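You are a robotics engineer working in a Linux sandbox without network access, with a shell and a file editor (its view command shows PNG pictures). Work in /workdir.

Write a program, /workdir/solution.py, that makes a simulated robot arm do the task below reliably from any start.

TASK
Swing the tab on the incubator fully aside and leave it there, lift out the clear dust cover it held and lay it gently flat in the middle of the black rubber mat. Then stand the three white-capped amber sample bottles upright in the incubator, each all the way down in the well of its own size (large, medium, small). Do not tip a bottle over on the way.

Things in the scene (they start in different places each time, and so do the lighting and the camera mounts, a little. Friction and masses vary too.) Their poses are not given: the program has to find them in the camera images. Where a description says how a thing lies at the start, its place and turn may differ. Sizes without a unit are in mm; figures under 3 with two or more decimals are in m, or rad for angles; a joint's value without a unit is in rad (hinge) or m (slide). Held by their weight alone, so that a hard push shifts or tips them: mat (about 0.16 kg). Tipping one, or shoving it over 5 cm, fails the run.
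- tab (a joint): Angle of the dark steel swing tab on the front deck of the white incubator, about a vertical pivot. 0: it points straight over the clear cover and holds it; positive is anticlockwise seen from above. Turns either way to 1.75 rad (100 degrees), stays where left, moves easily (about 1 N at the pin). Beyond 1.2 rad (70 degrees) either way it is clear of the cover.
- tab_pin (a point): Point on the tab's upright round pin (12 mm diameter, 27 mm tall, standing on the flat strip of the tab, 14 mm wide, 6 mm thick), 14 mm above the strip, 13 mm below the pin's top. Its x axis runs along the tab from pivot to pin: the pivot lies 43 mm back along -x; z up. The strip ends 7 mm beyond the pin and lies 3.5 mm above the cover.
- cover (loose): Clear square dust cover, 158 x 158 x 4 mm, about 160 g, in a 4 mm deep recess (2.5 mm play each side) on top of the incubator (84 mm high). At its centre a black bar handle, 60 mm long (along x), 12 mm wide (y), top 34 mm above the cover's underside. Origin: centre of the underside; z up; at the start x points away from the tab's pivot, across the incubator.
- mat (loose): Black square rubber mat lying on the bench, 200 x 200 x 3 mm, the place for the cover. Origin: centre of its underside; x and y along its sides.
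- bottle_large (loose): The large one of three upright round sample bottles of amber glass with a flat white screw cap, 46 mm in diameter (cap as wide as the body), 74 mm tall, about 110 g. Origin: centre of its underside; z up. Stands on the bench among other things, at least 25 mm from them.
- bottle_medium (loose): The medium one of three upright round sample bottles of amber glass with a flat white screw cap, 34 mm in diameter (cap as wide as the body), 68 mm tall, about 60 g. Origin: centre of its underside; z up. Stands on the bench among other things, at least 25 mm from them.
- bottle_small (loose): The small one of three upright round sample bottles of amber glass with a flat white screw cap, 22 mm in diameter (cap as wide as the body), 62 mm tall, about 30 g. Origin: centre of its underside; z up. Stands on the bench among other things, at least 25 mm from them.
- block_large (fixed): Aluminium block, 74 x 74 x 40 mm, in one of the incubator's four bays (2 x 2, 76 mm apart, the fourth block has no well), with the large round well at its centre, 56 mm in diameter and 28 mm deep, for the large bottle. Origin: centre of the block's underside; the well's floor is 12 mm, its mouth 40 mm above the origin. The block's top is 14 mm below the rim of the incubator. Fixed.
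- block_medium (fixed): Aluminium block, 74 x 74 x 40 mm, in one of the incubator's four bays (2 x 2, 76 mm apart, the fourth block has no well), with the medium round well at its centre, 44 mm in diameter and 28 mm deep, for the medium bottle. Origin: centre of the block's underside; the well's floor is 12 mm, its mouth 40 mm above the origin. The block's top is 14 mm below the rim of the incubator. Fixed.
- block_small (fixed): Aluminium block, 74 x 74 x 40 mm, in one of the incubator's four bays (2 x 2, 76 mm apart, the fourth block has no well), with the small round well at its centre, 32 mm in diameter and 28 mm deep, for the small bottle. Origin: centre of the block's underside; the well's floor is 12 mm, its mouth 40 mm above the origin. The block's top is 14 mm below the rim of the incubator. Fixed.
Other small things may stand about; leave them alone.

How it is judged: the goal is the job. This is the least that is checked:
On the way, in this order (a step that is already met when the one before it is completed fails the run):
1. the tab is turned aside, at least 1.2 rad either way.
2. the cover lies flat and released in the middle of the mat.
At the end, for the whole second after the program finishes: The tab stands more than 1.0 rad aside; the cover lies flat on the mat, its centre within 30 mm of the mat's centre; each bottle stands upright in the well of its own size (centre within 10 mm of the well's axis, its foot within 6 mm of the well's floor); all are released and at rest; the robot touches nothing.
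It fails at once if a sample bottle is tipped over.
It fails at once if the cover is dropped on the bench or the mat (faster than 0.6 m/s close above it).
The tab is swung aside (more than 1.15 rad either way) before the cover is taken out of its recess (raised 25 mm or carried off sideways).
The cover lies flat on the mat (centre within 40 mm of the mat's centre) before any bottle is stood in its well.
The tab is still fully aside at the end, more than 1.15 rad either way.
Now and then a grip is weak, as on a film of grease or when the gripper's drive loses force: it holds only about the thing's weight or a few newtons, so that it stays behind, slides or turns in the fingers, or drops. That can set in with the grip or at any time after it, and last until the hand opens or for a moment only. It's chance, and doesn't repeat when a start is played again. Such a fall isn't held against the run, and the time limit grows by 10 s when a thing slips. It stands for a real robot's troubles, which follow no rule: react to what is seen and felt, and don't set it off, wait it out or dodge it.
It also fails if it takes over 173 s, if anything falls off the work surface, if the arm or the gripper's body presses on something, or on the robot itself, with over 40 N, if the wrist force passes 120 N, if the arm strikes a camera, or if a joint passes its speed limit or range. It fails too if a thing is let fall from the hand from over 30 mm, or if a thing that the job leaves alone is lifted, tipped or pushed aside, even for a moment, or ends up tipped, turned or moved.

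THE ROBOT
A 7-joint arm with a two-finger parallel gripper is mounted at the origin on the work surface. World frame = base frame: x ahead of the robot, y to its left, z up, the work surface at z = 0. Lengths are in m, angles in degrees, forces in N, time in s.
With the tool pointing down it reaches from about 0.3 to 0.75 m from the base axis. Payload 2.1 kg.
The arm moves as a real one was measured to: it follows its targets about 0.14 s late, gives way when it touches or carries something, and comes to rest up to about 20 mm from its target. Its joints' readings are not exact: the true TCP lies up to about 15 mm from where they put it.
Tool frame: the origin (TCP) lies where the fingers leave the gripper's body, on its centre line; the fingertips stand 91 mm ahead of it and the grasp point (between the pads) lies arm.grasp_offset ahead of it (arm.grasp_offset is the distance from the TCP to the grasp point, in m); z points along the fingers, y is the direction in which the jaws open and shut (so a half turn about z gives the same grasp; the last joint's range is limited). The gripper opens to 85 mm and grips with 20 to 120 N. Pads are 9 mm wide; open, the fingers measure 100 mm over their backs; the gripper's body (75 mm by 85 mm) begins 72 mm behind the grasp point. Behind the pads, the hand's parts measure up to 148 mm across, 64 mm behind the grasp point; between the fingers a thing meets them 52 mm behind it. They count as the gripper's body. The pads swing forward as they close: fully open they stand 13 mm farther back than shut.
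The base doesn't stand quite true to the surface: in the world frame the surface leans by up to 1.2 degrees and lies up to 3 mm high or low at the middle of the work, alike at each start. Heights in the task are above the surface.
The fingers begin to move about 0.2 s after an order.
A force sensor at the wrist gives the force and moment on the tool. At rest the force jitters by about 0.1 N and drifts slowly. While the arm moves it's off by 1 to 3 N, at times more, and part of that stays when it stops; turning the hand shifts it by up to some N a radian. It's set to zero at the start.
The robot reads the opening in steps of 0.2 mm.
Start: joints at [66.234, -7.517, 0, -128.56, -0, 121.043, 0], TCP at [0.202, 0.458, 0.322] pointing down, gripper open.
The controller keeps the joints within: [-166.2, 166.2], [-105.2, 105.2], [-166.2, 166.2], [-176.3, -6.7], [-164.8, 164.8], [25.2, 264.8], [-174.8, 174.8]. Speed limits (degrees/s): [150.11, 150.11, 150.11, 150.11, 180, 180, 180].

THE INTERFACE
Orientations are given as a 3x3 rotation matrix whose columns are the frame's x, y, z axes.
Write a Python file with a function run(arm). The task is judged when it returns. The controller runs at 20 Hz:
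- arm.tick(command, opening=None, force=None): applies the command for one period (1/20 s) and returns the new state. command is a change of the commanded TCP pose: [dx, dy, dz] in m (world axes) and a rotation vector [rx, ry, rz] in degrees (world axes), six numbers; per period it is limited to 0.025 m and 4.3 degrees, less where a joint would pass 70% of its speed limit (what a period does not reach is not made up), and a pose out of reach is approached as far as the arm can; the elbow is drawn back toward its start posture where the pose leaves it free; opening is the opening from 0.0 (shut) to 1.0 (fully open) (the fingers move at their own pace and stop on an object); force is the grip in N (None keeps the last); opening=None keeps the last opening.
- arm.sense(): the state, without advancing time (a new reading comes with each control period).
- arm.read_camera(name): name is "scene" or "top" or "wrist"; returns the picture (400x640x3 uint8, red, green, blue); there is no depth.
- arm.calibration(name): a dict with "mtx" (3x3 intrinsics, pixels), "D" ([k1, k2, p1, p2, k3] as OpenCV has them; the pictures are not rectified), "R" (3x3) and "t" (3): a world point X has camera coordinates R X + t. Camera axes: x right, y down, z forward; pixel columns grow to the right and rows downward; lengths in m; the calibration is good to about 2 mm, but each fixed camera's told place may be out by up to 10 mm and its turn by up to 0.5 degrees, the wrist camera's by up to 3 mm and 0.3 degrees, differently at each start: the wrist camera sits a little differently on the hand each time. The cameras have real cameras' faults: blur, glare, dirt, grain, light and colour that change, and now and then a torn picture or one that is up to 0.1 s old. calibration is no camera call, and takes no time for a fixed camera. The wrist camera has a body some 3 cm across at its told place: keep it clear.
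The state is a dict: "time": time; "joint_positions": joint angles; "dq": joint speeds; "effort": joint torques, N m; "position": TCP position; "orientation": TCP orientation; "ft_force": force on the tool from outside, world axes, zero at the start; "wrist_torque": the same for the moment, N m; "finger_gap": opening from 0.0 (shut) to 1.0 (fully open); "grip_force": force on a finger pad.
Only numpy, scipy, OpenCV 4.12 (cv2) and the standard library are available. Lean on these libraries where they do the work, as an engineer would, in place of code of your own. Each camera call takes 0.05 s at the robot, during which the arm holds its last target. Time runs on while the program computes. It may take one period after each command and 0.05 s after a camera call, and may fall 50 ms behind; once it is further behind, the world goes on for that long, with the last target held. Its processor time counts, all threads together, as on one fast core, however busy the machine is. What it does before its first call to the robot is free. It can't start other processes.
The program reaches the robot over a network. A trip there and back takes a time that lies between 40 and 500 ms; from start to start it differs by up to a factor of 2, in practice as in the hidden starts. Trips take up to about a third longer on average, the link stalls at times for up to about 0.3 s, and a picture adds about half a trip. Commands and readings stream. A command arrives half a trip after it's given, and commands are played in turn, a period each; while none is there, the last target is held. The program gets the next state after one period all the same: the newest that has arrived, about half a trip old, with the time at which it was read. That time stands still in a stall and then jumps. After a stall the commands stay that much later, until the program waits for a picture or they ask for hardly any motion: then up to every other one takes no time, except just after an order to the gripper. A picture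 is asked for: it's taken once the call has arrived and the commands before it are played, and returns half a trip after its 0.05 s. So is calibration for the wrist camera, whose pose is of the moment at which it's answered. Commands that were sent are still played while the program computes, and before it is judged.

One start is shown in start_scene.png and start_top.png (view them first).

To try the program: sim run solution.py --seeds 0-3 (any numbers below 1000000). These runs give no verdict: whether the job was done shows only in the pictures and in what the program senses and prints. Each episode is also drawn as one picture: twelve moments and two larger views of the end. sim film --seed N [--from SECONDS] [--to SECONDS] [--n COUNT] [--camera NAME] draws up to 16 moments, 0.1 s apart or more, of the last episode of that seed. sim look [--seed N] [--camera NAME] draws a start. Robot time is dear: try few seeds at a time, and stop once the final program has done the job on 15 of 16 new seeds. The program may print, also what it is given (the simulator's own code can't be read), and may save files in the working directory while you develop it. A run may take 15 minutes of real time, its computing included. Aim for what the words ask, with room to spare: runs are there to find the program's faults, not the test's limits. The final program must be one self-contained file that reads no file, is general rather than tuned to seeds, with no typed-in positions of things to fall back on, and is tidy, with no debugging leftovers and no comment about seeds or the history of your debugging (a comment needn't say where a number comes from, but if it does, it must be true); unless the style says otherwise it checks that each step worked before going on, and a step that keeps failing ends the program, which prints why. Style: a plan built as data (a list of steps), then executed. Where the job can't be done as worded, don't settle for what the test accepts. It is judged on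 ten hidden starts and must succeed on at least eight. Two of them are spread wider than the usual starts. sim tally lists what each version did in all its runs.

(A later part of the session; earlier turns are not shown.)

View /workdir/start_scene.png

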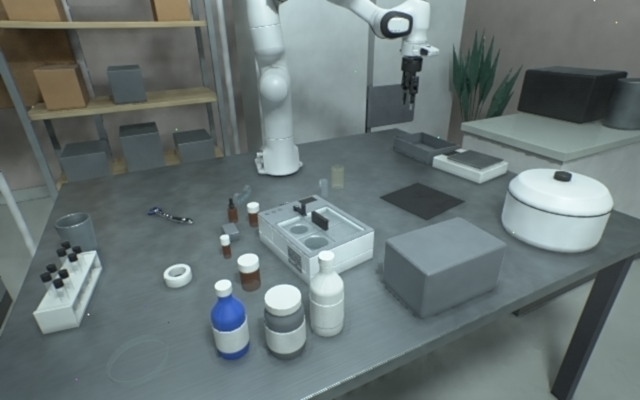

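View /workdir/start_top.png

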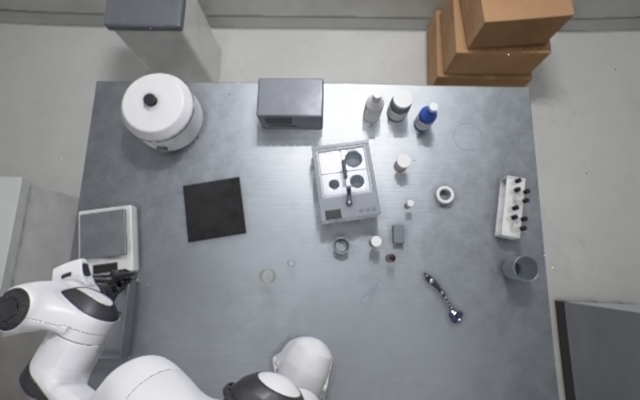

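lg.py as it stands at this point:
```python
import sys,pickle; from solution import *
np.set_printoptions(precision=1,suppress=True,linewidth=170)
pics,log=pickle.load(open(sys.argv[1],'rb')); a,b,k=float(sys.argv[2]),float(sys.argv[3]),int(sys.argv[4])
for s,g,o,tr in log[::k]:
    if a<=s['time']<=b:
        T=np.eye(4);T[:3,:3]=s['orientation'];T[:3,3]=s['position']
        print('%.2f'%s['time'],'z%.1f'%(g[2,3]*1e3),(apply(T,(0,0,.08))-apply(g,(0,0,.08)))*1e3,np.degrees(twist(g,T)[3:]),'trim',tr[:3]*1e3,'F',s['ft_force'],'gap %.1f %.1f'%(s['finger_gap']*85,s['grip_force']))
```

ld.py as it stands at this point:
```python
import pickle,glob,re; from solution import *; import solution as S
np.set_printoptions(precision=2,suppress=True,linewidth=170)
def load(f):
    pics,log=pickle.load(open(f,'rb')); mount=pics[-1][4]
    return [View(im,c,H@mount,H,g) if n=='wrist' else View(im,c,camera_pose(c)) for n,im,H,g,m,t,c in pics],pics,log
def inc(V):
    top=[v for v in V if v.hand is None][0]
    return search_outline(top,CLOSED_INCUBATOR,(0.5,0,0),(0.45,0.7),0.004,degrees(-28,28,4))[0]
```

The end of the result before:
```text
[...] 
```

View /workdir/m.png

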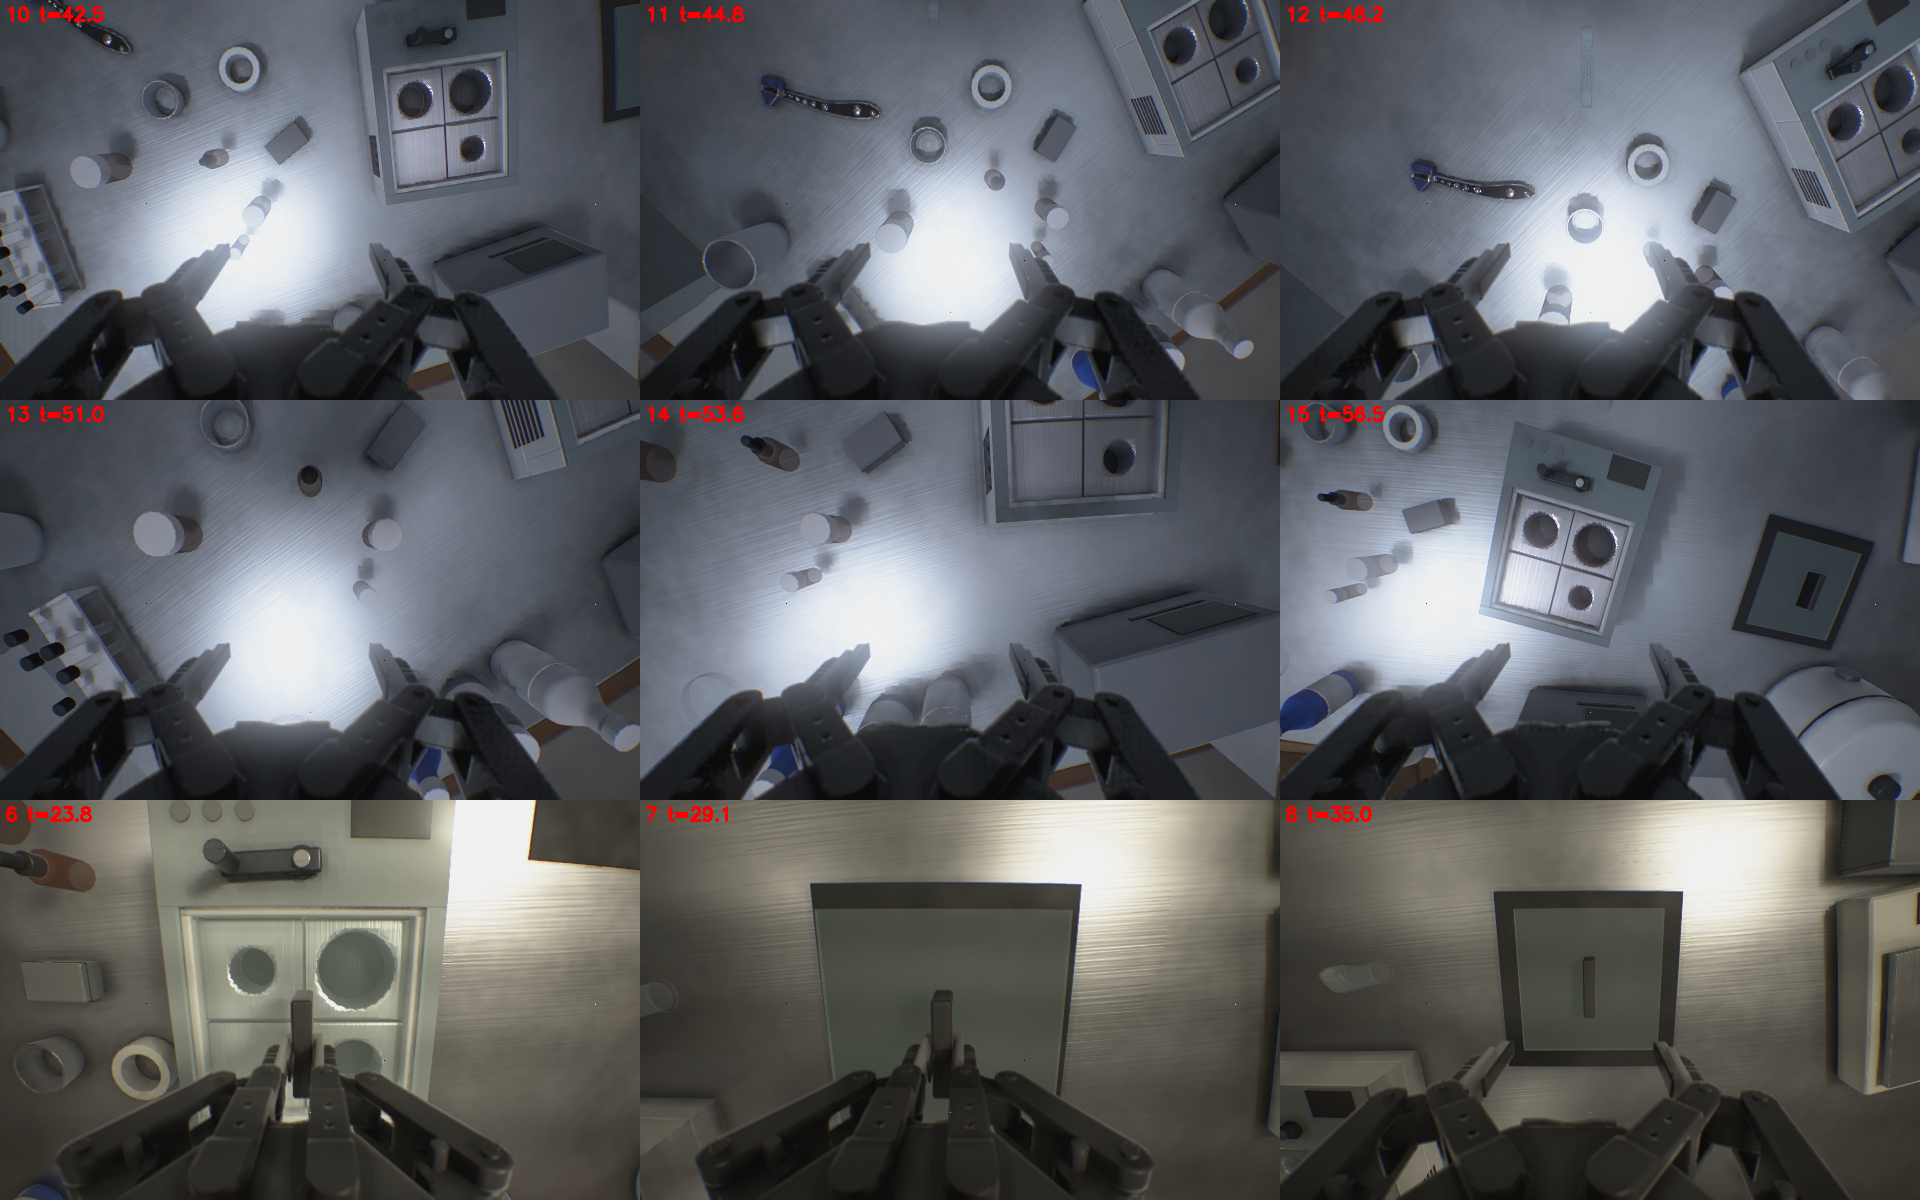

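```bash
cd /workdir; python lg.py r/228550449.pkl 18 58 3 | awk '$NF>1{print $1,$2,$(NF-1),$NF}' | tr '\n' ';'; echo
cat > t15.py <<'E'
from ld import *
import sys
txt=open('runs.log').read(); rows=[]
for blk in txt.split('seed ')[1:]:
    m=re.search(r'saved (\S+)',blk)
    if not m: continue
    truth={k:np.array(eval(','.join(v.split())))/1e3 for k,v in re.findall(r'\n    (large|medium|small) \[([^\]]*)\]',blk)}
    V,pics,log=load(m.group(1)); T=inc(V); 
    i0=[i for i,v in enumerate(V) if v.hand is not None and np.hypot(*(v.hand[:2,3]-T[:2,3]))<0.07][0]
    T,_=find_incubator(V[i0],T,True); up=pose(-T[:3,3])@T
    S_=[v for v in V[8:] if v.hand is not None and v.hand[2,3]>0.285 and v.hand[1,3]<0.1][:6]
    X,Y=np.meshgrid(np.arange(0.15,REACH[1],0.0025),np.arange(-0.7,0.7,0.0025),indexing="ij")
    j=Job.__new__(Job); j.incubator=T
    allowed=(np.hypot(X,Y)>0.3)&(np.hypot(X,Y)<0.82)&(j.distance_to_incubator(np.dstack([X,Y,0*X]))>0.02)
    for a in range(len(S_)-1):
      views=S_[a:a+2]
      for size in SIZES:
        C=bottle_candidates(views,size,X,Y,allowed,10); hit=False
        for rank,place in enumerate(C):
            F=[]
            for v in views:
                if v.sees(v.project(place+circle(0,0,size.height,size.radius)[0])).mean()>0.7:
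                    b,q=fit_bottle(v,size,pose(place)@up,0.0035,(3.5,1.5))
                    eye=apply(np.linalg.inv(b),v.camera[:3,3])
                    top=np.concatenate([circle(0,0,size.height,k*size.radius,0,2)[0] for k in (0.2,0.7)])
                    glass=circle(0,0,(size.height-CAP)/2,size.radius,0,2,np.arctan2(eye[1],eye[0])-0.6,1.2)[0]
                    t,g=(np.log(v.sample(v.light,v.project(apply(b,p)))).reshape(-1,3) for p in (top,glass))
                    red=lambda c:np.median(c[:,0]-c[:,1:].mean(1))
                    F.append((q,np.median(t)-np.median(g),t.mean(1).std(),red(g)-red(t),np.median(t)-np.median(v.tone[:240]),np.hypot(*eye[:2])/eye[2]))
            true=np.linalg.norm((place-truth[size.name])[:2])<0.012; hit|=true
            if F: rows.append((blk.split(':')[0],a,size.name,rank,true,place[:2],np.array(F)))
        if not hit: print('no candidate',blk.split(':')[0],a,size.name,[v.sees(v.project(truth[size.name]+circle(0,0,size.height,size.radius)[0])).mean().round(2) for v in views])
pickle.dump(rows,open('rows.pkl','wb'))
for r in sorted(rows,key=lambda r:(r[4],r[6][:,0].mean())):
    if r[4] or r[6][:,0].mean()>0.5: print(*r[:6],*r[6])
E
python t15.py
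```

```text
21.16 z182.8 9.1 71.0;21.32 z183.2 9.1 70.2;21.46 z187.3 9.1 70.3;21.62 z193.3 9.5 58.6;21.77 z197.5 9.5 55.6;21.92 z197.8 9.5 55.6;22.04 z197.8 9.5 55.6;22.21 z197.8 9.5 55.5;22.63 z199.2 9.5 55.5;22.77 z215.9 9.5 55.5;22.93 z239.7 9.5 55.6;23.07 z255.7 9.5 55.6;23.23 z256.7 9.5 55.5;23.38 z256.6 9.5 55.5;23.53 z256.5 9.5 55.5;23.67 z256.4 9.5 55.6;23.81 z256.3 9.5 55.6;23.98 z256.2 9.5 55.6;24.11 z256.0 9.5 55.6;24.27 z255.9 9.5 55.6;24.43 z255.7 9.5 55.6;24.56 z255.6 9.5 55.6;24.73 z255.5 9.5 55.6;24.88 z255.4 9.5 55.6;25.02 z252.6 9.5 55.5;25.18 z232.8 9.5 55.5;25.32 z201.3 9.5 55.5;25.48 z167.6 9.5 55.5;25.62 z140.9 9.5 55.5;25.77 z130.4 9.5 55.6;25.93 z130.4 9.5 55.6;26.07 z130.4 9.5 55.6;26.23 z130.4 9.5 55.6;26.37 z130.4 9.5 55.5;26.52 z130.4 9.5 55.5;26.68 z130.4 9.5 55.5;27.04 z129.1 9.5 55.5;27.21 z125.2 9.5 55.5;27.36 z121.4 9.5 55.5;27.50 z117.5 9.5 55.5;27.67 z113.6 9.5 55.5;27.81 z109.8 9.5 55.6;27.97 z105.9 9.5 55.6;28.12 z102.1 9.5 55.6;28.27 z98.2 9.5 55.6;28.41 z94.4 9.5 55.6;28.57 z90.5 9.8 57.1;28.70 z86.6 9.8 56.0;28.85 z95.4 9.8 55.6;29.00 z95.4 9.8 55.3;29.17 z95.4 9.8 55.3;29.30 z95.4 9.8 55.3;29.45 z95.4 9.8 55.2;46.36 z133.8 44.1 52.6;46.51 z135.8 44.7 29.3;46.66 z142.9 44.9 24.6;46.81 z148.5 44.9 24.6;46.96 z148.8 44.9 24.5;47.09 z148.8 44.9 24.4;47.26 z148.8 44.9 24.4;47.41 z148.8 44.9 24.4;47.56 z148.8 44.9 24.4;48.19 z160.7 44.9 24.4;48.34 z189.9 44.9 24.4;48.49 z226.8 44.9 24.4;48.64 z261.7 44.9 24.4;48.77 z285.0 44.9 24.4;48.95 z289.4 44.9 24.4;49.10 z289.3 44.9 24.5;49.24 z289.3 44.9 24.5;49.40 z289.3 44.9 24.4;49.54 z289.3 44.9 24.4;49.70 z289.3 44.9 24.4;49.84 z289.3 44.9 24.4;49.98 z289.3 44.9 24.4;50.14 z289.3 44.9 24.4;50.30 z287.6 44.9 24.4;50.44 z270.7 44.9 24.4;50.60 z248.4 44.9 24.4;50.75 z236.3 44.9 24.4;50.90 z236.3 44.9 24.4;51.04 z236.3 44.9 24.4;51.20 z236.3 44.9 24.4;51.35 z236.3 44.9 24.4;51.49 z236.3 44.9 24.4;51.65 z236.3 44.9 24.4;52.04 z226.6 44.9 24.4;52.15 z213.4 44.9 24.4;52.35 z212.3 44.9 24.4;52.49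 z212.3 44.9 24.4;52.65 z212.3 44.9 24.4;52.81 z212.3 44.9 24.4;52.96 z212.3 44.9 24.4;53.10 z212.3 44.9 24.4;53.26 z212.3 44.9 24.4;53.40 z212.3 44.9 24.4;53.54 z212.3 44.9 24.4;53.69 z212.3 44.9 24.4;53.85 z212.3 44.9 24.4;54.01 z209.3 44.9 24.4;54.16 z204.8 44.9 24.4;54.31 z200.3 44.9 24.4;54.46 z195.8 44.9 24.4;54.60 z191.3 44.9 24.4;54.74 z186.8 44.9 24.4;54.91 z182.3 44.9 24.4;55.06 z177.8 44.9 24.4;55.20 z173.3 44.9 24.4;55.35 z168.8 44.9 24.4;55.49 z164.3 44.9 24.4;55.62 z164.3 44.9 25.1;55.77 z173.2 44.1 51.2;55.95 z173.2 44.1 51.2;56.09 z173.2 44.1 50.9;56.25 z173.2 44.1 50.9;56.40 z173.2 44.1 50.9;56.55 z173.2 44.1 50.9;
no candidate 11 2 medium [np.float64(0.0), np.float64(0.0)]
no candidate 15 1 small [np.float64(0.5), np.float64(0.0)]
no candidate 15 2 small [np.float64(0.0), np.float64(1.0)]
no candidate 15 3 small [np.float64(1.0), np.float64(1.0)]
11 2 medium 4 False [ 0.27 -0.43] [ 0.5  -0.43  0.37  0.01 -0.93  0.16]
11 4 large 1 False [ 0.55 -0.29] [ 0.47  0.05  0.13  0.03 -0.16  0.29] [ 0.53 -0.22  0.11 -0.03 -0.28  0.33]
11 4 small 2 False [ 0.36 -0.31] [ 0.45 -1.08  0.51  0.04 -0.94  0.53] [ 0.56 -0.46  0.26  0.08 -0.92  0.2 ]
12 0 small 5 False [ 0.18 -0.48] [ 0.5   0.05  0.11  0.16 -0.62  0.65]
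13 0 small 5 False [ 0.18 -0.48] [ 0.51 -0.38  0.1   0.15 -0.67  0.62]
15 3 small 1 False [ 0.48 -0.33] [ 0.57 -0.49  0.17  0.03 -0.76  0.15] [ 0.46 -0.77  0.29 -0.   -1.08  0.59]
13 0 large 1 False [ 0.53 -0.24] [ 0.62  0.31  0.14  0.   -0.17  0.09] [ 0.41 -0.44  0.1   0.01 -0.27  0.43]
15 0 large 2 False [ 0.37 -0.38] [0.3  0.01 0.09 0.   0.01 0.52] [0.73 0.04 0.15 0.01 0.26 0.08]
12 0 small 9 False [ 0.48 -0.4 ] [ 0.5   0.56  0.09 -0.01  0.65  0.5 ] [ 0.53 -0.24  0.03 -0.01 -0.16  0.14]
14 1 small 7 False [ 0.18 -0.49] [ 0.52 -0.32  0.08  0.11 -0.53  0.56]
15 1 large 1 False [ 0.36 -0.37] [0.44 0.15 0.17 0.   0.21 0.13] [ 0.61  0.27  0.1  -0.03  0.64  0.3 ]
1 0 small 2 False [ 0.28 -0.41] [ 0.53 -0.4   0.32  0.01 -0.6   0.33]
13 0 medium 9 False [ 0.28 -0.41] [ 0.53 -0.62  0.33  0.01 -0.48  0.33]
14 1 large 2 False [ 0.18 -0.47] [ 0.53 -0.32  0.15  0.03 -0.39  0.51]
102 0 small 2 False [ 0.43 -0.36] [ 0.43  0.21  0.02 -0.01  0.18  0.48] [ 0.64 -0.14  0.04  0.01  0.06  0.02]
15 3 large 1 False [ 0.39 -0.37] [ 0.53 -0.07  0.1  -0.01 -0.13  0.36]
12 0 medium 8 False [ 0.55 -0.48] [ 0.55 -0.03  0.07  0.06 -0.18  0.67] [0.52 0.48 0.25 0.   0.41 0.37]
14 1 large 7 False [ 0.57 -0.35] [ 0.54 -0.01  0.26  0.01  0.09  0.4 ]
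15 2 large 0 False [ 0.36 -0.25] [0.54 0.35 0.15 0.03 0.26 0.21]
15 1 medium 0 False [ 0.37 -0.26] [0.61 0.36 0.14 0.04 0.07 0.17] [ 0.46 -0.32  0.16 -0.01  0.15  0.18]
12 0 small 6 False [ 0.54 -0.48] [ 0.56 -0.04  0.06  0.04 -0.24  0.64] [0.52 0.65 0.05 0.01 0.53 0.35]
102 0 small 5 False [ 0.19 -0.49] [ 0.54 -0.17  0.07  0.05 -0.41  0.64]
11 0 small 1 False [ 0.36 -0.31] [ 0.45 -0.98  0.5   0.02 -0.82  0.51] [ 0.63 -0.35  0.19  0.1  -0.81  0.23]
13 0 small 1 False [ 0.6  -0.25] [ 0.61 -0.2   0.11  0.08 -0.63  0.22] [ 0.47 -0.6   0.29  0.09 -1.02  0.53]
0 0 large 1 False [ 0.49 -0.25] [ 0.64 -0.08  0.16 -0.   -0.02  0.15] [ 0.44 -0.04  0.16  0.02  0.03  0.32]
0 0 small 6 False [ 0.18 -0.49] [ 0.54 -0.32  0.09  0.13 -0.67  0.63]
11 1 medium 0 False [ 0.37 -0.38] [ 0.54 -0.54  0.22  0.04 -0.37  0.11]
15 4 medium 0 False [ 0.39 -0.22] [ 0.55 -0.25  0.19  0.05 -0.51  0.59]
102 0 small 1 False [ 0.52 -0.46] [ 0.43 -0.41  0.12  0.03 -0.17  0.66] [ 0.67 -0.2   0.04  0.04  0.14  0.3 ]
10 0 large 1 False [ 0.48 -0.22] [ 0.73 -0.09  0.21 -0.    0.    0.13] [ 0.39 -0.06  0.19  0.02  0.03  0.37]
17 0 medium 8 False [ 0.28 -0.41] [ 0.5  -0.1   0.23  0.07 -0.36  0.69] [ 0.62 -0.05  0.24  0.03  0.01  0.27]
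0 0 small 2 False [ 0.28 -0.41] [ 0.57 -0.09  0.3   0.04 -0.4   0.32]
16 0 medium 6 False [ 0.18 -0.48] [ 0.57 -0.22  0.11  0.01 -0.32  0.52]
16 0 small 2 False [ 0.47 -0.68] [ 0.58  0.16  0.06 -0.01 -0.22  1.1 ]
16 0 small 4 False [ 0.18 -0.49] [ 0.58 -0.13  0.07  0.15 -0.35  0.56]
11 2 small 4 False [ 0.27 -0.42] [ 0.58 -0.5   0.25 -0.   -0.94  0.19]
12 0 small 2 False [ 0.45 -0.21] [ 0.66 -0.28  0.17  0.08 -0.64  0.22] [ 0.52 -0.46  0.17  0.14 -0.79  0.4 ]
17 0 small 1 False [ 0.43 -0.25] [ 0.6  -0.35  0.14  0.11 -0.59  0.22] [ 0.59 -0.4   0.13  0.1  -0.7   0.22]
11 3 small 8 False [ 0.16 -0.51] [ 0.6  -0.15  0.2   0.13 -0.2   0.22]
11 3 small 2 False [ 0.26 -0.43] [ 0.6   0.07  0.32 -0.03 -0.87  0.13]
2 0 small 1 False [ 0.55 -0.35] [ 0.58 -0.16  0.11  0.16 -0.6   0.42] [ 0.62 -0.2   0.14  0.08 -0.56  0.35]
2 0 small 2 False [ 0.19 -0.49] [ 0.6  -0.3   0.05  0.11 -0.49  0.67]
1 0 small 1 False [ 0.51 -0.26] [ 0.65 -0.25  0.14  0.13 -0.49  0.18] [ 0.57 -0.21  0.12  0.09 -0.45  0.37]
15 2 large 2 False [ 0.36 -0.37] [ 0.61  0.27  0.1  -0.03  0.64  0.3 ]
11 2 small 3 False [ 0.36 -0.31] [ 0.61 -0.3   0.12  0.14 -0.9   0.47]
17 0 small 5 False [ 0.28 -0.41] [ 0.61 -0.43  0.14  0.09 -0.7   0.71] [ 0.62 -0.43  0.22  0.04 -0.35  0.26]
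2 0 small 6 False [ 0.28 -0.41] [ 0.61 -0.38  0.27  0.07 -0.34  0.3 ]
0 0 small 1 False [ 0.41 -0.26] [ 0.68 -0.4   0.18  0.1  -0.67  0.31] [ 0.56 -0.37  0.14  0.08 -0.52  0.27]
11 0 small 6 False [ 0.28 -0.41] [ 0.62 -0.01  0.28  0.03 -0.24  0.34]
11 1 small 5 False [ 0.28 -0.41] [ 0.62 -0.01  0.28  0.03 -0.24  0.34]
15 2 small 0 False [ 0.48 -0.34] [ 0.63 -0.49  0.2   0.04 -0.75  0.17]
14 0 small 2 False [ 0.6  -0.28] [ 0.51 -0.62  0.21  0.08 -0.77  0.67] [ 0.76 -0.4   0.08  0.05 -0.23  0.33]
15 0 small 7 False [ 0.28 -0.41] [ 0.54 -0.25  0.17  0.   -0.78  0.64] [ 0.74 -0.5   0.29  0.02 -0.63  0.26]
15 1 small 0 False [ 0.48 -0.34] [ 0.64 -0.03  0.05  0.02  0.17  0.22]
10 0 small 0 False [ 0.56 -0.33] [ 0.62 -0.41  0.1   0.14 -0.63  0.35] [ 0.67 -0.31  0.18  0.15 -0.62  0.34]
11 1 small 1 False [ 0.36 -0.31] [ 0.65 -0.48  0.2   0.06 -0.93  0.23]
15 0 small 0 False [ 0.48 -0.33] [ 0.64 -0.23  0.06  0.    0.02  0.35] [ 0.66 -0.03  0.05  0.02  0.17  0.21]
15 0 small 3 False [ 0.18 -0.49] [ 0.65 -0.08  0.11  0.09 -0.62  0.57]
17 0 small 2 False [ 0.18 -0.49] [ 0.66 -0.32  0.09  0.17 -0.51  0.58]
14 1 small 0 False [ 0.6  -0.28] [ 0.76 -0.39  0.08  0.05 -0.23  0.33] [ 0.65 -0.51  0.11  0.05 -0.46  0.47]
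16 0 small 0 False [ 0.61 -0.34] [ 0.75 -0.37  0.12  0.08 -0.53  0.5 ]
102 0 small 0 True [ 0.44 -0.38] [0.87 0.43 0.01 0.03 0.4  0.52] [0.51 0.18 0.01 0.01 0.51 0.04]
16 0 medium 0 True [ 0.41 -0.35] [0.76 0.19 0.01 0.05 0.55 0.43] [ 0.67  0.41  0.01 -0.01  0.57  0.09]
15 1 large 2 True [ 0.43 -0.51] [0.73 0.3  0.03 0.01 0.61 0.38]
0 0 large 2 True [ 0.37 -0.33] [0.79 0.48 0.   0.1  0.14 0.47] [0.68 0.46 0.   0.08 0.2  0.15]
11 0 small 0 True [ 0.5  -0.34] [0.83 0.88 0.   0.13 0.35 0.36] [0.64 0.6  0.   0.07 0.22 0.19]
11 3 small 1 True [ 0.5  -0.34] [ 0.65 -0.04  0.01 -0.    0.1   0.68] [0.83 0.88 0.   0.12 0.36 0.37]
15 0 medium 2 True [ 0.58 -0.3 ] [ 0.67  0.2   0.01 -0.03  0.72  0.33] [0.82 0.33 0.01 0.03 0.46 0.43]
15 4 medium 4 True [ 0.58 -0.3 ] [0.74 0.3  0.01 0.03 0.37 0.4 ] [0.75 0.01 0.02 0.01 0.4  0.79]
15 3 medium 1 True [ 0.58 -0.3 ] [0.75 0.47 0.03 0.07 0.37 0.19] [0.74 0.3  0.01 0.03 0.37 0.4 ]
15 2 medium 1 True [ 0.58 -0.3 ] [0.75 0.47 0.03 0.07 0.37 0.19]
0 0 small 0 True [ 0.57 -0.23] [0.65 0.38 0.   0.09 0.14 0.14] [0.86 0.49 0.   0.08 0.2  0.48]
11 1 small 2 True [ 0.5  -0.34] [0.64 0.6  0.   0.07 0.22 0.19] [0.87 0.94 0.   0.2  0.32 0.83]
16 0 large 1 True [ 0.34 -0.35] [0.76 0.47 0.03 0.05 0.26 0.5 ] [0.76 0.5  0.02 0.01 0.37 0.1 ]
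11 2 small 0 True [ 0.5  -0.34] [0.87 0.94 0.   0.2  0.32 0.83] [ 0.65 -0.04  0.01 -0.    0.1   0.68]
10 0 small 1 True [ 0.41 -0.42] [0.82 0.43 0.01 0.03 0.24 0.62] [0.7  0.56 0.01 0.05 0.36 0.11]
14 1 large 0 True [ 0.36 -0.29] [0.8  0.79 0.01 0.11 0.47 0.38] [0.74 0.59 0.   0.02 0.46 0.11]
102 0 large 0 True [ 0.4  -0.33] [0.87 0.57 0.01 0.03 0.36 0.46] [ 0.68  0.28  0.05 -0.    0.29  0.11]
15 4 small 5 True [ 0.63 -0.36] [0.78 0.11 0.02 0.01 0.46 0.53] [0.77 0.11 0.01 0.05 0.4  0.93]
1 0 small 0 True [ 0.46 -0.4 ] [0.86 0.65 0.01 0.16 0.26 0.53] [0.7  0.35 0.02 0.03 0.25 0.09]
11 4 small 0 True [ 0.5  -0.34] [0.83 0.88 0.   0.12 0.36 0.37] [0.72 0.59 0.   0.07 0.23 0.19]
1 0 medium 0 True [ 0.36 -0.36] [0.85 0.66 0.01 0.16 0.2  0.61] [0.71 0.57 0.01 0.11 0.19 0.17]
16 0 small 1 True [ 0.53 -0.3 ] [0.71 0.57 0.01 0.05 0.51 0.27] [0.87 0.6  0.01 0.1  0.36 0.33]
0 0 medium 0 True [ 0.69 -0.23] [0.73 0.43 0.   0.12 0.14 0.39] [0.84 0.54 0.   0.1  0.2  0.72]
12 0 small 0 True [ 0.31 -0.35] [0.79 0.68 0.03 0.13 0.26 0.28]
14 0 large 0 True [ 0.36 -0.29] [0.8  0.79 0.01 0.11 0.47 0.38]
15 0 large 0 True [ 0.43 -0.51] [0.87 0.49 0.01 0.05 0.3  0.72] [0.73 0.3  0.03 0.01 0.61 0.38]
11 3 medium 1 True [ 0.39 -0.21] [0.81 0.5  0.01 0.07 0.38 0.35]
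11 4 medium 0 True [ 0.39 -0.21] [0.81 0.5  0.01 0.07 0.38 0.35]
10 0 large 0 True [ 0.31 -0.35] [0.81 0.75 0.02 0.11 0.31 0.28]
2 0 small 0 True [ 0.57 -0.44] [0.8  0.72 0.01 0.15 0.23 0.61] [0.82 0.73 0.   0.1  0.35 0.39]
12 0 medium 0 True [ 0.49 -0.45] [0.82 0.26 0.01 0.07 0.47 0.64] [0.81 0.72 0.03 0.07 0.44 0.23]
15 1 medium 1 True [ 0.58 -0.3 ] [0.82 0.33 0.01 0.03 0.46 0.43]
17 0 medium 0 True [ 0.49 -0.4 ] [0.86 0.77 0.01 0.12 0.36 0.48] [0.79 0.85 0.01 0.14 0.48 0.26]
12 0 large 0 True [ 0.62 -0.26] [0.85 0.77 0.04 0.08 0.39 0.25] [0.8  0.72 0.04 0.14 0.31 0.52]
102 0 medium 0 True [ 0.66 -0.27] [0.76 0.38 0.01 0.   0.51 0.36] [0.9  0.69 0.01 0.05 0.43 0.61]
17 0 small 0 True [ 0.39 -0.44] [0.9  0.64 0.01 0.09 0.39 0.61] [0.76 0.66 0.01 0.1  0.44 0.22]
13 0 medium 0 True [ 0.47 -0.3 ] [0.84 0.57 0.   0.07 0.33 0.29] [0.83 0.63 0.   0.06 0.37 0.22]
14 1 small 1 True [ 0.56 -0.26] [0.79 0.56 0.01 0.05 0.55 0.21] [0.88 0.61 0.   0.06 0.5  0.42]
13 0 small 0 True [ 0.51 -0.35] [0.88 0.54 0.01 0.08 0.29 0.37] [0.81 0.65 0.01 0.06 0.35 0.21]
2 0 medium 0 True [ 0.37 -0.29] [0.87 0.63 0.   0.11 0.31 0.43] [0.82 0.74 0.   0.06 0.38 0.21]
2 0 large 0 True [ 0.64 -0.23] [0.79 0.82 0.   0.1  0.36 0.27] [0.9  0.68 0.01 0.05 0.35 0.61]
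14 0 small 0 True [ 0.56 -0.26] [0.9  0.71 0.01 0.09 0.44 0.6 ] [0.79 0.56 0.01 0.05 0.55 0.21]
15 2 large 1 True [ 0.43 -0.5 ] [0.85 0.61 0.01 0.09 0.37 0.45]
15 3 large 0 True [ 0.43 -0.5 ] [0.85 0.61 0.01 0.09 0.37 0.45]
10 0 medium 0 True [ 0.38 -0.3 ] [0.87 0.77 0.01 0.11 0.4  0.44] [0.83 0.77 0.   0.1  0.41 0.19]
13 0 large 0 True [ 0.67 -0.29] [0.84 0.62 0.   0.09 0.32 0.38] [0.86 0.68 0.01 0.08 0.29 0.6 ]
14 1 medium 0 True [ 0.49 -0.39] [0.9  0.68 0.01 0.08 0.49 0.46] [0.81 0.56 0.01 0.05 0.54 0.26]
1 0 large 0 True [ 0.57 -0.44] [0.84 0.64 0.01 0.23 0.22 0.61] [0.89 0.67 0.01 0.2  0.3  0.38]
11 4 large 0 True [ 0.45 -0.37] [0.86 0.65 0.   0.09 0.37 0.47] [0.89 0.15 0.01 0.01 0.26 0.07]
11 3 large 0 True [ 0.45 -0.37] [0.9  0.7  0.01 0.16 0.15 0.54] [0.86 0.65 0.   0.09 0.37 0.47]
17 0 large 0 True [ 0.37 -0.31] [0.85 0.57 0.02 0.06 0.41 0.39] [ 0.91  0.14  0.01 -0.05  0.45  0.04]
11 0 large 0 True [ 0.45 -0.37] [0.89 0.64 0.   0.09 0.36 0.47] [0.89 0.11 0.01 0.01 0.25 0.06]
11 1 large 1 True [ 0.45 -0.37] [0.89 0.11 0.01 0.01 0.25 0.06]
11 2 large 0 True [ 0.45 -0.37] [0.9  0.7  0.01 0.16 0.15 0.54]
14 0 medium 0 True [ 0.49 -0.39] [0.9  0.68 0.01 0.08 0.49 0.46]
```

```bash
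cd /workdir; cat > t16.py <<'E'
from ld import *
txt=open('runs.log').read(); A=[];M=[]
def pad_outline(side,half,z):
    y=side*half
    return join(line((0.0045, y, z - 0.040), (0.0045, y, z - 0.001), 0, 0.010),line((-0.0035, y, z), (0.0035, y, z), 0, 0.004),
                line((-0.0045, y + side * 0.0015, z - 0.0005), (-0.0045, y + side * 0.006, z - 0.0005), 0, 0.002))
for blk in txt.split('seed ')[1:]:
    m=re.search(r'saved (\S+)',blk)
    if not m or blk[:2]=='0:': continue
    V,pics,log=load(m.group(1)); T=inc(V)
    raw=[View(p[1],p[6],p[2]@pics[0][4],p[2],p[3]) for p in pics[:5] if p[0]=='wrist']; r=[]
    for half,z in((0.0425,0.078),(0.043,0.077),(0.0432,0.0765)):
        S.PADS=join(pad_outline(1,half,z),pad_outline(-1,half,z)); x,sh=mount_error(raw); r+=[*x*1e3,sh]
    M.append(r)
    if 'miss' not in blk: continue
    bays=eval(re.search(r'wells (\{.*\})',blk).group(1))
    T,_=find_incubator(V[3],T,True)
    held=[i for i,p in enumerate(pics) if 0.015<p[3]<0.05 and np.linalg.norm((p[2]-T)[:2,3])<0.08 and i>10]
    iw=[i for i,p in enumerate(pics) if p[3]>0.08 and np.linalg.norm((p[2]-T)[:2,3])<0.03 and i<held[0]][-1]
    T,_=find_incubator(V[iw],T)
    for i,sz in zip(held,SIZES):
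        seat=pose((*bays[sz.name],WELL_FLOOR))
        T1,s1=fit_pose(V[i],INCUBATOR,T,[.002,.002,.002,.005,.005,.005],(4,2,1.5)); T2,s2=fit_pose(V[i+1],INCUBATOR,T,[.002,.002,.002,.005,.005,.005],(4,2,1.5))
        b,q=fit_bottle(V[i+1],sz,T2@seat,0.004,(8,4,2,1.5),foot=False)
        # cap centre where its ray meets the nominal cap height
        c=apply(b,(0,0,sz.height)); n=apply(T2@seat,(0,0,sz.height)); e=V[i+1].camera[:3,3]; c=e+(c-e)*(n[2]-e[2])/(c[2]-e[2])
        print(blk[:3],sz.name,'local-far',((T1-T)@seat)[:3,3]*1e3,round(s1,2),'after',((T2-T)@seat)[:3,3]*1e3,round(s2,2),'in well',(c-n)[:2]*1e3)
M=np.array(M);print(M.mean(0),M.std(0),sep='\n')
V,pics,log=load('r/228610343.pkl')
X,Y=np.meshgrid(np.arange(0.15,REACH[1],0.0025),np.arange(-0.7,0.7,0.0025),indexing="ij")
for vs in (V[13:15],V[14:15],V[13:14]):
    C=bottle_candidates(vs,SMALL,X,Y,np.hypot(X,Y)>0.3,80); print(len(C),[k for k,c in enumerate(C) if np.hypot(c[0]-.624,c[1]+.357)<0.01])
E
python t16.py
```

```text
14: large local-far [1.25 0.53 1.83] 0.72 after [1.07 0.41 1.13] 0.83 in well [ 0.04 -2.91]
14: medium local-far [ 0.38 -1.01  1.29] 0.83 after [ 0.19 -0.44  0.85] 0.89 in well [ 0.79 -1.64]
14: small local-far [ 0.85 -0.21  0.22] 0.8 after [ 1.08 -0.01  0.68] 0.84 in well [-3.67  0.09]
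15: large local-far [-0.28  0.59  1.42] 0.92 after [-0.37  0.75  0.87] 0.92 in well [ 1.86 -1.64]
15: medium local-far [-0.1  -0.49  0.98] 0.86 after [-0.14 -0.55  1.37] 0.86 in well [ 1.71 -0.59]
15: small local-far [ 1.78 -0.53  3.24] 0.84 after [ 1.04 -0.09  1.46] 0.85 in well [-3.06  0.52]
16: large local-far [ 0.02 -1.26  0.85] 0.79 after [ 0.13 -0.76  1.26] 0.86 in well [-0.69  0.54]
16: medium local-far [ 0.73 -0.44  0.91] 0.84 after [-0.03  0.07  0.99] 0.87 in well [ 0.59 -1.03]
16: small local-far [ 1.27 -1.65  0.57] 0.68 after [ 0.91 -1.07 -0.38] 0.7 in well [-4.09  2.08]
17: large local-far [-0.23 -0.77  0.59] 0.89 after [-0.15 -0.4   0.79] 0.86 in well [ 0.88 -0.  ]
17: medium local-far [-0.73 -0.55 -0.89] 0.8 after [-0.46 -0.43 -0.72] 0.73 in well [ 0.25 -0.41]
17: small local-far [-0.33 -2.04  0.76] 0.92 after [-0.37 -1.74  0.9 ] 0.94 in well [-3.75  3.66]
[-0.2   1.02 -2.92  0.92  0.66  1.12 -0.03  0.93  1.    1.16  1.21  0.94]
[1.36 1.28 1.63 0.04 1.42 1.3  1.66 0.03 1.41 1.31 1.67 0.04]
80 [19]
80 [8]
80 [22]
```

```bash
cd /workdir; cat > t17.py <<'E'
from ld import *
txt=open('runs.log').read(); A={s.name:[] for s in SIZES}
for blk in txt.split('seed ')[1:]:
    m=re.search(r'saved (\S+)',blk)
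    if not m: continue
    V,pics,log=load(m.group(1)); T=inc(V)
    bays=eval(re.search(r'wells (\{.*\})',blk).group(1))
    T,_=find_incubator(V[3],T,True); v=V[-1]; T,_=find_incubator(v,T)
    held=[i for i,p in enumerate(pics) if 0.015<p[3]<0.05 and np.linalg.norm((p[2]-T)[:2,3])<0.08 and i>10]
    for i,sz in zip(held,SIZES):
        row=[]
        for v in (V[i+1],V[-1]):
            T2,_=fit_pose(v,INCUBATOR,T,[.002,.002,.002,.005,.005,.005],(4,2,1.5)); seat=T2@pose((*bays[sz.name],WELL_FLOOR))
            b,q=fit_bottle(v,sz,seat,0.004,(8,4,2,1.5),foot=False)
            c=apply(b,(0,0,sz.height)); n=apply(seat,(0,0,sz.height)); e=v.camera[:3,3]; c=e+(c-e)*(n[2]-e[2])/(c[2]-e[2])
            ol=bottle_outline(sz,apply(np.linalg.inv(seat),e),False)
            x,sh=fit_edges(lambda x:[placed(v,pose((x[0],x[1],0))@seat,(ol[0]*[1+x[2]/sz.radius,1+x[2]/sz.radius,1],ol[1]))],[*(c-n)[:2],0],[.002,.002,.001],(2.5,1.5,1.5))
            row+=[x[0]*1e3,x[1]*1e3,(sz.radius*FACETED+x[2]-sz.radius)*1e3]
        A[sz.name].append(row)
for k,a in A.items(): print(k); print(np.array(a)); print('med',np.median(a,0))
E
python t17.py
```

```text
large
[[ 0.93 -0.19 -0.18  0.74 -0.08  0.02]
 [ 2.27 -1.86 -0.67  2.3  -1.34 -0.49]
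 [ 1.82 -2.22 -0.31  1.75 -3.15  0.09]
 [ 1.73 -0.87 -0.24  2.65 -1.44 -0.1 ]
 [-1.42  0.18 -0.33 -1.71  0.43 -0.22]
 [ 1.65  0.95 -0.15  1.15  0.34 -0.49]
 [-0.67 -3.71 -0.33  0.08 -4.05 -0.43]
 [ 0.2  -1.42 -0.31  0.91 -2.12 -0.29]
 [ 0.03 -3.   -0.25  1.5  -2.44 -0.07]
 [ 1.88 -1.52 -0.75  1.65 -1.56 -0.5 ]
 [-0.72  0.49 -0.45 -1.28  0.5  -0.47]
 [ 1.06 -0.04 -0.48  0.97 -0.11 -0.41]]
med [ 1.   -1.15 -0.32  1.06 -1.39 -0.35]
medium
[[-0.77 -1.52 -0.47 -0.88 -1.57 -0.37]
 [-1.05 -0.25 -0.21  0.03 -0.38 -0.67]
 [-0.84 -3.6  -0.5  -1.5  -3.99 -0.39]
 [-0.39 -0.87 -0.61 -0.86 -1.18 -0.59]
 [-0.76 -1.19 -0.6  -1.14 -0.6  -0.48]
 [-1.06  1.25 -0.79 -1.09  1.4  -0.7 ]
 [-0.97 -3.7  -0.69 -1.16 -3.77 -0.67]
 [-0.22 -1.47 -0.38  0.04 -1.13 -0.42]
 [-1.13 -1.88 -0.77 -1.02 -1.99 -0.59]
 [ 1.68 -0.62 -0.57  1.53 -0.09 -0.6 ]
 [ 0.62 -1.04 -0.58  1.02 -1.36 -0.49]
 [ 0.17 -0.15 -0.44 -0.    0.2  -0.59]]
med [-0.77 -1.12 -0.57 -0.87 -1.15 -0.59]
small
[[ 2.19 -1.84 -0.13  1.97 -1.78 -0.27]
 [-3.26  0.12  0.05 -4.25  0.02 -0.5 ]
 [ 2.03 -1.17 -0.38  1.53 -1.8  -0.55]
 [ 1.58 -0.82 -0.54  1.23 -1.42 -0.4 ]
 [-2.11 -2.95 -0.48 -1.35 -2.07 -0.51]
 [-2.79  0.24 -0.58 -3.86  0.55 -0.58]
 [-4.95 -1.73 -0.53 -3.4  -2.45 -0.57]
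 [-3.5   2.01 -0.7  -3.32  1.6  -0.56]
 [-3.68 -0.02 -0.54 -1.47 -0.15 -0.45]
 [-2.84  0.38 -0.7  -1.74  0.22 -0.65]
 [-4.17  1.89 -0.52 -3.17  0.43 -0.46]
 [-3.67  3.75 -0.54 -3.03  3.87 -0.37]]
med [-3.05  0.05 -0.54 -2.39 -0.06 -0.5 ]
```

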